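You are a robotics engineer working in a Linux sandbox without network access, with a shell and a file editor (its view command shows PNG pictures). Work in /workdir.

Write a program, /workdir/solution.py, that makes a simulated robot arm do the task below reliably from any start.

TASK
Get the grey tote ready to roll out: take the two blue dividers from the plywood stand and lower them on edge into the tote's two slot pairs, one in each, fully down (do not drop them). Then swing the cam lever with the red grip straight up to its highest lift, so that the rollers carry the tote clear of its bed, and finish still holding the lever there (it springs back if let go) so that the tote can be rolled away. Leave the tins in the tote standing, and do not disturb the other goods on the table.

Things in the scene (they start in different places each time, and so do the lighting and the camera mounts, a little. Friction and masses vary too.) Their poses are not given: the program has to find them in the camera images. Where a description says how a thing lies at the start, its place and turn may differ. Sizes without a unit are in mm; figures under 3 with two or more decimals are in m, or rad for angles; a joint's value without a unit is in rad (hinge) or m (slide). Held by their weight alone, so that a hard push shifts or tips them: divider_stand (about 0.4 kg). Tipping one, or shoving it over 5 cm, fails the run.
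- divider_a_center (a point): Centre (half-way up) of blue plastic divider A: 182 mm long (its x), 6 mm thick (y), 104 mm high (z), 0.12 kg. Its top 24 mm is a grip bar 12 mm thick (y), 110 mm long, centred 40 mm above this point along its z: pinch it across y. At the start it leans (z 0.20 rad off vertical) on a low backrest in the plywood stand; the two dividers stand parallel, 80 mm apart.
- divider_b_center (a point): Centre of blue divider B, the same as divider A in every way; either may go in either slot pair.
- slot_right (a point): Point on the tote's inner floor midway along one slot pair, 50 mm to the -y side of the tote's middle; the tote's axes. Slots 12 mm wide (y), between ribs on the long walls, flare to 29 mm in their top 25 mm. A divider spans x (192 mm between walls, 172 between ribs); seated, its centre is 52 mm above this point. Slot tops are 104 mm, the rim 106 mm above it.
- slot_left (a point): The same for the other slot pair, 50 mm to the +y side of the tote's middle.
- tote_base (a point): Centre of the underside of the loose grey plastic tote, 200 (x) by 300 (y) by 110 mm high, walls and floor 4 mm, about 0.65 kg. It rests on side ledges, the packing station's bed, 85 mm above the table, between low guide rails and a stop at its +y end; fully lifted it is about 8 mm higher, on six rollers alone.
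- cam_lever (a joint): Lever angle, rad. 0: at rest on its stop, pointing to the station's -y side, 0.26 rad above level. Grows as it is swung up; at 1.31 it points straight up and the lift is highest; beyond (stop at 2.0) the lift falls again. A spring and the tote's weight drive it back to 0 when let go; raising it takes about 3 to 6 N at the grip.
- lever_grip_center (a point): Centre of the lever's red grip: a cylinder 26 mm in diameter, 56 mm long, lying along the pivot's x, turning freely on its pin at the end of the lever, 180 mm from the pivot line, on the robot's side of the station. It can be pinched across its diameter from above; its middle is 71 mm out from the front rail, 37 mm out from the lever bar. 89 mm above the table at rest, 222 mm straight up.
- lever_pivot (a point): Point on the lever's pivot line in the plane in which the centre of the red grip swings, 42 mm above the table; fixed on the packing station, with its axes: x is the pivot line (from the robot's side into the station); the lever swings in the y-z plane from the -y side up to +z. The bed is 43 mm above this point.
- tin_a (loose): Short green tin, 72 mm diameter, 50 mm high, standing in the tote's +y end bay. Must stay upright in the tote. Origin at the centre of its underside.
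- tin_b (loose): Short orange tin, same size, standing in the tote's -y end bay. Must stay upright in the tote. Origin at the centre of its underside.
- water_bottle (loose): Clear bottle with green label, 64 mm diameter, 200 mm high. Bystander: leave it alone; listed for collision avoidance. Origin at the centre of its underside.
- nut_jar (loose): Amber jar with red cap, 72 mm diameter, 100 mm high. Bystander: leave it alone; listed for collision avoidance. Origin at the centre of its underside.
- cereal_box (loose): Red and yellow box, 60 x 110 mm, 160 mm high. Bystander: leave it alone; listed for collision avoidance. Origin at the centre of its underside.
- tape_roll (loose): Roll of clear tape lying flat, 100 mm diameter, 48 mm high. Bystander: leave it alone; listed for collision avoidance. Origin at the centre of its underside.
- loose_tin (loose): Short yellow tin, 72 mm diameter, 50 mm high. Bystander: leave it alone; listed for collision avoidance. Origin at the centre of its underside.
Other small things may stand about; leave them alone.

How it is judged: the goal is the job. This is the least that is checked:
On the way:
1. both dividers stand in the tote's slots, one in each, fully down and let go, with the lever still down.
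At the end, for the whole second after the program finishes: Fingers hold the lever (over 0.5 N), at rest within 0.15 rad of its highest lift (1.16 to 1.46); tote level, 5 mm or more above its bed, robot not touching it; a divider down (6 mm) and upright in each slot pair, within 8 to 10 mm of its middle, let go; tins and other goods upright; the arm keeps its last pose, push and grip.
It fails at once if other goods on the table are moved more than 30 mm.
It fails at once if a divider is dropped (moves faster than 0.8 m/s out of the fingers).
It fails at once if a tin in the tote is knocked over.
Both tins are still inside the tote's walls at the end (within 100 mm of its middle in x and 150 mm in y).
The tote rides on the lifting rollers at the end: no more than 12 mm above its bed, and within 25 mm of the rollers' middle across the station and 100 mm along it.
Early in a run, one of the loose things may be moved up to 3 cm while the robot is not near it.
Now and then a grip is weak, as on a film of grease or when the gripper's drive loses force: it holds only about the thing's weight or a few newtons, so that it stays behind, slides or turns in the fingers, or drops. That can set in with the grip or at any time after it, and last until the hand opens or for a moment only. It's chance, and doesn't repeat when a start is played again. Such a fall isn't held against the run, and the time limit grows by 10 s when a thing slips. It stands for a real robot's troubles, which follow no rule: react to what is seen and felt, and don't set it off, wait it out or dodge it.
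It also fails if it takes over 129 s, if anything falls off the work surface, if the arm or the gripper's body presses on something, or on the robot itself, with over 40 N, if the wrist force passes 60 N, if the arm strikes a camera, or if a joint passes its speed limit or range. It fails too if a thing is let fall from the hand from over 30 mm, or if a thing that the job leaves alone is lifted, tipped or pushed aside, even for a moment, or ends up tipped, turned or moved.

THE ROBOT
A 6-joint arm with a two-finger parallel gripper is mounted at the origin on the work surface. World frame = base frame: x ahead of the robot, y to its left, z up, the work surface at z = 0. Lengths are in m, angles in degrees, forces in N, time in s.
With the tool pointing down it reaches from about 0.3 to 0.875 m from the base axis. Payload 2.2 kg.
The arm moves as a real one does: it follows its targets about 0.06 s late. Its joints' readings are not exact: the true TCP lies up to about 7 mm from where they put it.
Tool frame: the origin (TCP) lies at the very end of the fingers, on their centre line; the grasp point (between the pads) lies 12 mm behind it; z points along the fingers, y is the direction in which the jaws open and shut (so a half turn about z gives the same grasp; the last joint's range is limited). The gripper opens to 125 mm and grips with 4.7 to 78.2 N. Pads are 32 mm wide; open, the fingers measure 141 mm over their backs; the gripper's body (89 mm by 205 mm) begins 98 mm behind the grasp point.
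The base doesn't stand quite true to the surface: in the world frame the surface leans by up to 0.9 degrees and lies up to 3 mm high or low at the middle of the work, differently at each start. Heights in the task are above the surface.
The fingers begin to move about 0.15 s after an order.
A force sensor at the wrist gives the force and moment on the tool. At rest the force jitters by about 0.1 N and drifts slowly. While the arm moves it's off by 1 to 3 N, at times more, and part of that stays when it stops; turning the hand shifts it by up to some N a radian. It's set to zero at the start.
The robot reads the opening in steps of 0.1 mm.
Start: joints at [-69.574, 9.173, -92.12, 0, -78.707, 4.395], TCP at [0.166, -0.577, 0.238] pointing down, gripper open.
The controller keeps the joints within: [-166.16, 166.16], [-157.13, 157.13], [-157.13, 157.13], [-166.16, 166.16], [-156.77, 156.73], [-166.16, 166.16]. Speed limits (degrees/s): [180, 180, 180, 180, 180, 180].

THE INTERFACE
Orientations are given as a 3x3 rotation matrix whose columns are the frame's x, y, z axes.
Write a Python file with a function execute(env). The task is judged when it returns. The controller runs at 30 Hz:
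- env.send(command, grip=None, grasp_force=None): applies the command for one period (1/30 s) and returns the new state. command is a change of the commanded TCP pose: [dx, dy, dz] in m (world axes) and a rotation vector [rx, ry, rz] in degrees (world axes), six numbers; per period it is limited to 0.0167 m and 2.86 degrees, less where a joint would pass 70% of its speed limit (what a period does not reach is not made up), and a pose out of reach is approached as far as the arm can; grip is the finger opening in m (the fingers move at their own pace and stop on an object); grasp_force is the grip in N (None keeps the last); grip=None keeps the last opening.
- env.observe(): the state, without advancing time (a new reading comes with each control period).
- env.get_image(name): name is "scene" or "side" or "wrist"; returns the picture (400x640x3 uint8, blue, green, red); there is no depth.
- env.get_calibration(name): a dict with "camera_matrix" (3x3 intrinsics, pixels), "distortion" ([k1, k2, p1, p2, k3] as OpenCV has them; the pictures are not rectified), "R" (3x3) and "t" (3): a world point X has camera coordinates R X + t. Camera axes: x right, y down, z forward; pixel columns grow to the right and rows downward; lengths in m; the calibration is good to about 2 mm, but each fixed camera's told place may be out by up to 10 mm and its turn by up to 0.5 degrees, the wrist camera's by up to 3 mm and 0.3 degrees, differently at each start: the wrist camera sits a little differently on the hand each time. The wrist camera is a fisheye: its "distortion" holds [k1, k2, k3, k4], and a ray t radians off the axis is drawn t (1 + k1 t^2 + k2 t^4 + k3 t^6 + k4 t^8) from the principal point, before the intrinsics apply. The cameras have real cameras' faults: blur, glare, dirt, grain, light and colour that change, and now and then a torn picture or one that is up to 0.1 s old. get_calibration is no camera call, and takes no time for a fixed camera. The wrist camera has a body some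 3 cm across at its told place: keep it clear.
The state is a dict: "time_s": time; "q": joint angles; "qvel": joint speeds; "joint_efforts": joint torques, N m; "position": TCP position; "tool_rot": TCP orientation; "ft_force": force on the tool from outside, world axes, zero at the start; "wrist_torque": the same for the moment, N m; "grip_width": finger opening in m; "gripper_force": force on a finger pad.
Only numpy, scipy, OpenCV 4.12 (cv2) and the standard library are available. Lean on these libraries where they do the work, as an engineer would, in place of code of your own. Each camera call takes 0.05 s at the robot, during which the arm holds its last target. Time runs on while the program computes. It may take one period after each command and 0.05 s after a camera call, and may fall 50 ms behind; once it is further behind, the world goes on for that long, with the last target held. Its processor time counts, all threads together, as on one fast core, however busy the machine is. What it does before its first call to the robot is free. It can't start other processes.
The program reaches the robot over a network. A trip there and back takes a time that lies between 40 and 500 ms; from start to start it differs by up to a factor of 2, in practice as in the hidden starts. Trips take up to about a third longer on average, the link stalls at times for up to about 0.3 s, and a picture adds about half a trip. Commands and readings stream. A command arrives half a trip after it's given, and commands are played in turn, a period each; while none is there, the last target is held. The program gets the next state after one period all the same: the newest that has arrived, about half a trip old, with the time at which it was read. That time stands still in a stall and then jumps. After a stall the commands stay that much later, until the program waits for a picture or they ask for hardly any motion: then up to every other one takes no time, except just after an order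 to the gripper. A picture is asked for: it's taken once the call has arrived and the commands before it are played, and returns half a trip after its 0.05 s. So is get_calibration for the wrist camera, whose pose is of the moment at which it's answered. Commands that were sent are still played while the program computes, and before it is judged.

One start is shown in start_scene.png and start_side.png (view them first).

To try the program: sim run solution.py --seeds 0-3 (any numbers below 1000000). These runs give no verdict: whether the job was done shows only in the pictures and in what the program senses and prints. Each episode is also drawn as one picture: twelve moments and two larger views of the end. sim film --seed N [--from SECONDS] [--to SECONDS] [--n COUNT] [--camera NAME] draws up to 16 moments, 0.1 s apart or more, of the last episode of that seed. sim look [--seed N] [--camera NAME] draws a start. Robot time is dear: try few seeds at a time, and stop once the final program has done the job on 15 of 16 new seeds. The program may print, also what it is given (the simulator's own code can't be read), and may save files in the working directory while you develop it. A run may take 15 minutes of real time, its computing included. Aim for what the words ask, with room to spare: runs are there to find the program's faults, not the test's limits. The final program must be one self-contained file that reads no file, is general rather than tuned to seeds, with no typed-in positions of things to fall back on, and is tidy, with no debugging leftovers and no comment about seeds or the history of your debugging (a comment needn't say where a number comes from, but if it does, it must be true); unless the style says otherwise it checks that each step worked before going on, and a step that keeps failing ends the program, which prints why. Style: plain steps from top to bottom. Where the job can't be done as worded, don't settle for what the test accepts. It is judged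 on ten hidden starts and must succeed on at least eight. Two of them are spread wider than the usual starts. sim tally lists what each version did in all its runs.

```bash
cd /workdir; ls -la; sim --help; nproc; python3 -c "import cv2,scipy,numpy;print(cv2.__version__,scipy.__version__,numpy.__version__)"
```

View /workdir/start_scene.png

View /workdir/start_side.png

```text
total 696
drwxr-xr-x  3 agent agent   4096 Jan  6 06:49 .
drwxr-xr-x 23 root  root    4096 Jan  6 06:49 ..
drwxr-xr-x  2 agent agent   4096 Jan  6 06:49 pics
-rw-r--r--  1 agent agent 396853 Jan  1  1970 start_scene.png
-rw-r--r--  1 agent agent 302494 Jan  1  1970 start_side.png
usage: sim [-h] {run,look,film,tally} ...

positional arguments:
  {run,look,film,tally}

options:
  -h, --help            show this help message and exit
4
4.12.0 1.16.1 2.3.5
```

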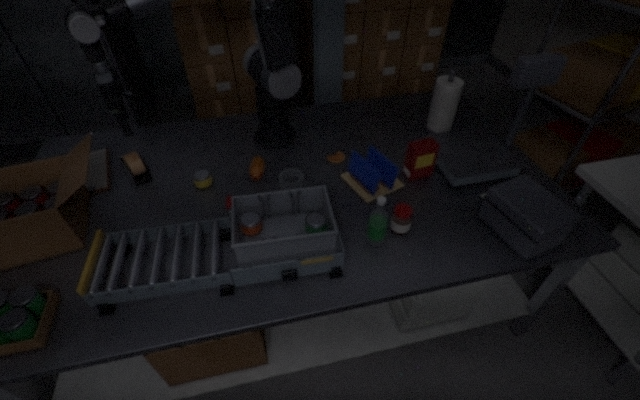

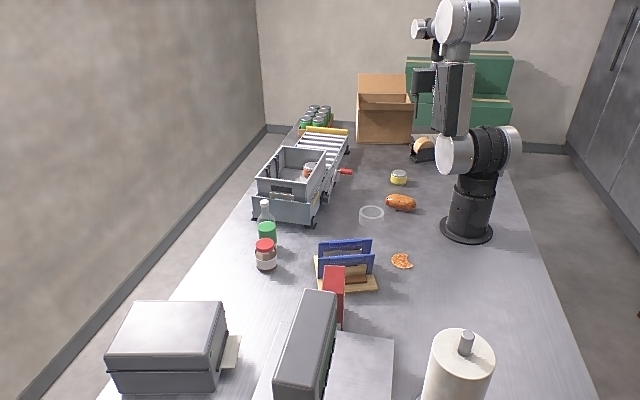

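```bash
cd /workdir; for c in run look film tally; do sim $c --help; done; ls pics; sim look --seed 1; sim look --seed 2 --camera wrist; ls pics
```

```text
usage: sim run [-h] [--seeds SEEDS] [--film] program

positional arguments:
  program

options:
  -h, --help     show this help message and exit
  --seeds SEEDS
  --film
usage: sim look [-h] [--seed SEED] [--camera CAMERA]

options:
  -h, --help       show this help message and exit
  --seed SEED
  --camera CAMERA
usage: sim film [-h] [--seed SEED] [--from START] [--to STOP] [--n N]
                [--camera CAMERA]

options:
  -h, --help       show this help message and exit
  --seed SEED
  --from START
  --to STOP
  --n N
  --camera CAMERA
usage: sim tally [-h] [program]

positional arguments:
  program

options:
  -h, --help  show this help message and exit
picture: /workdir/pics/look_1.png
picture: /workdir/pics/look_2.png
look_1.png
look_2.png
```

View /workdir/pics/look_1.png

View /workdir/pics/look_2.png

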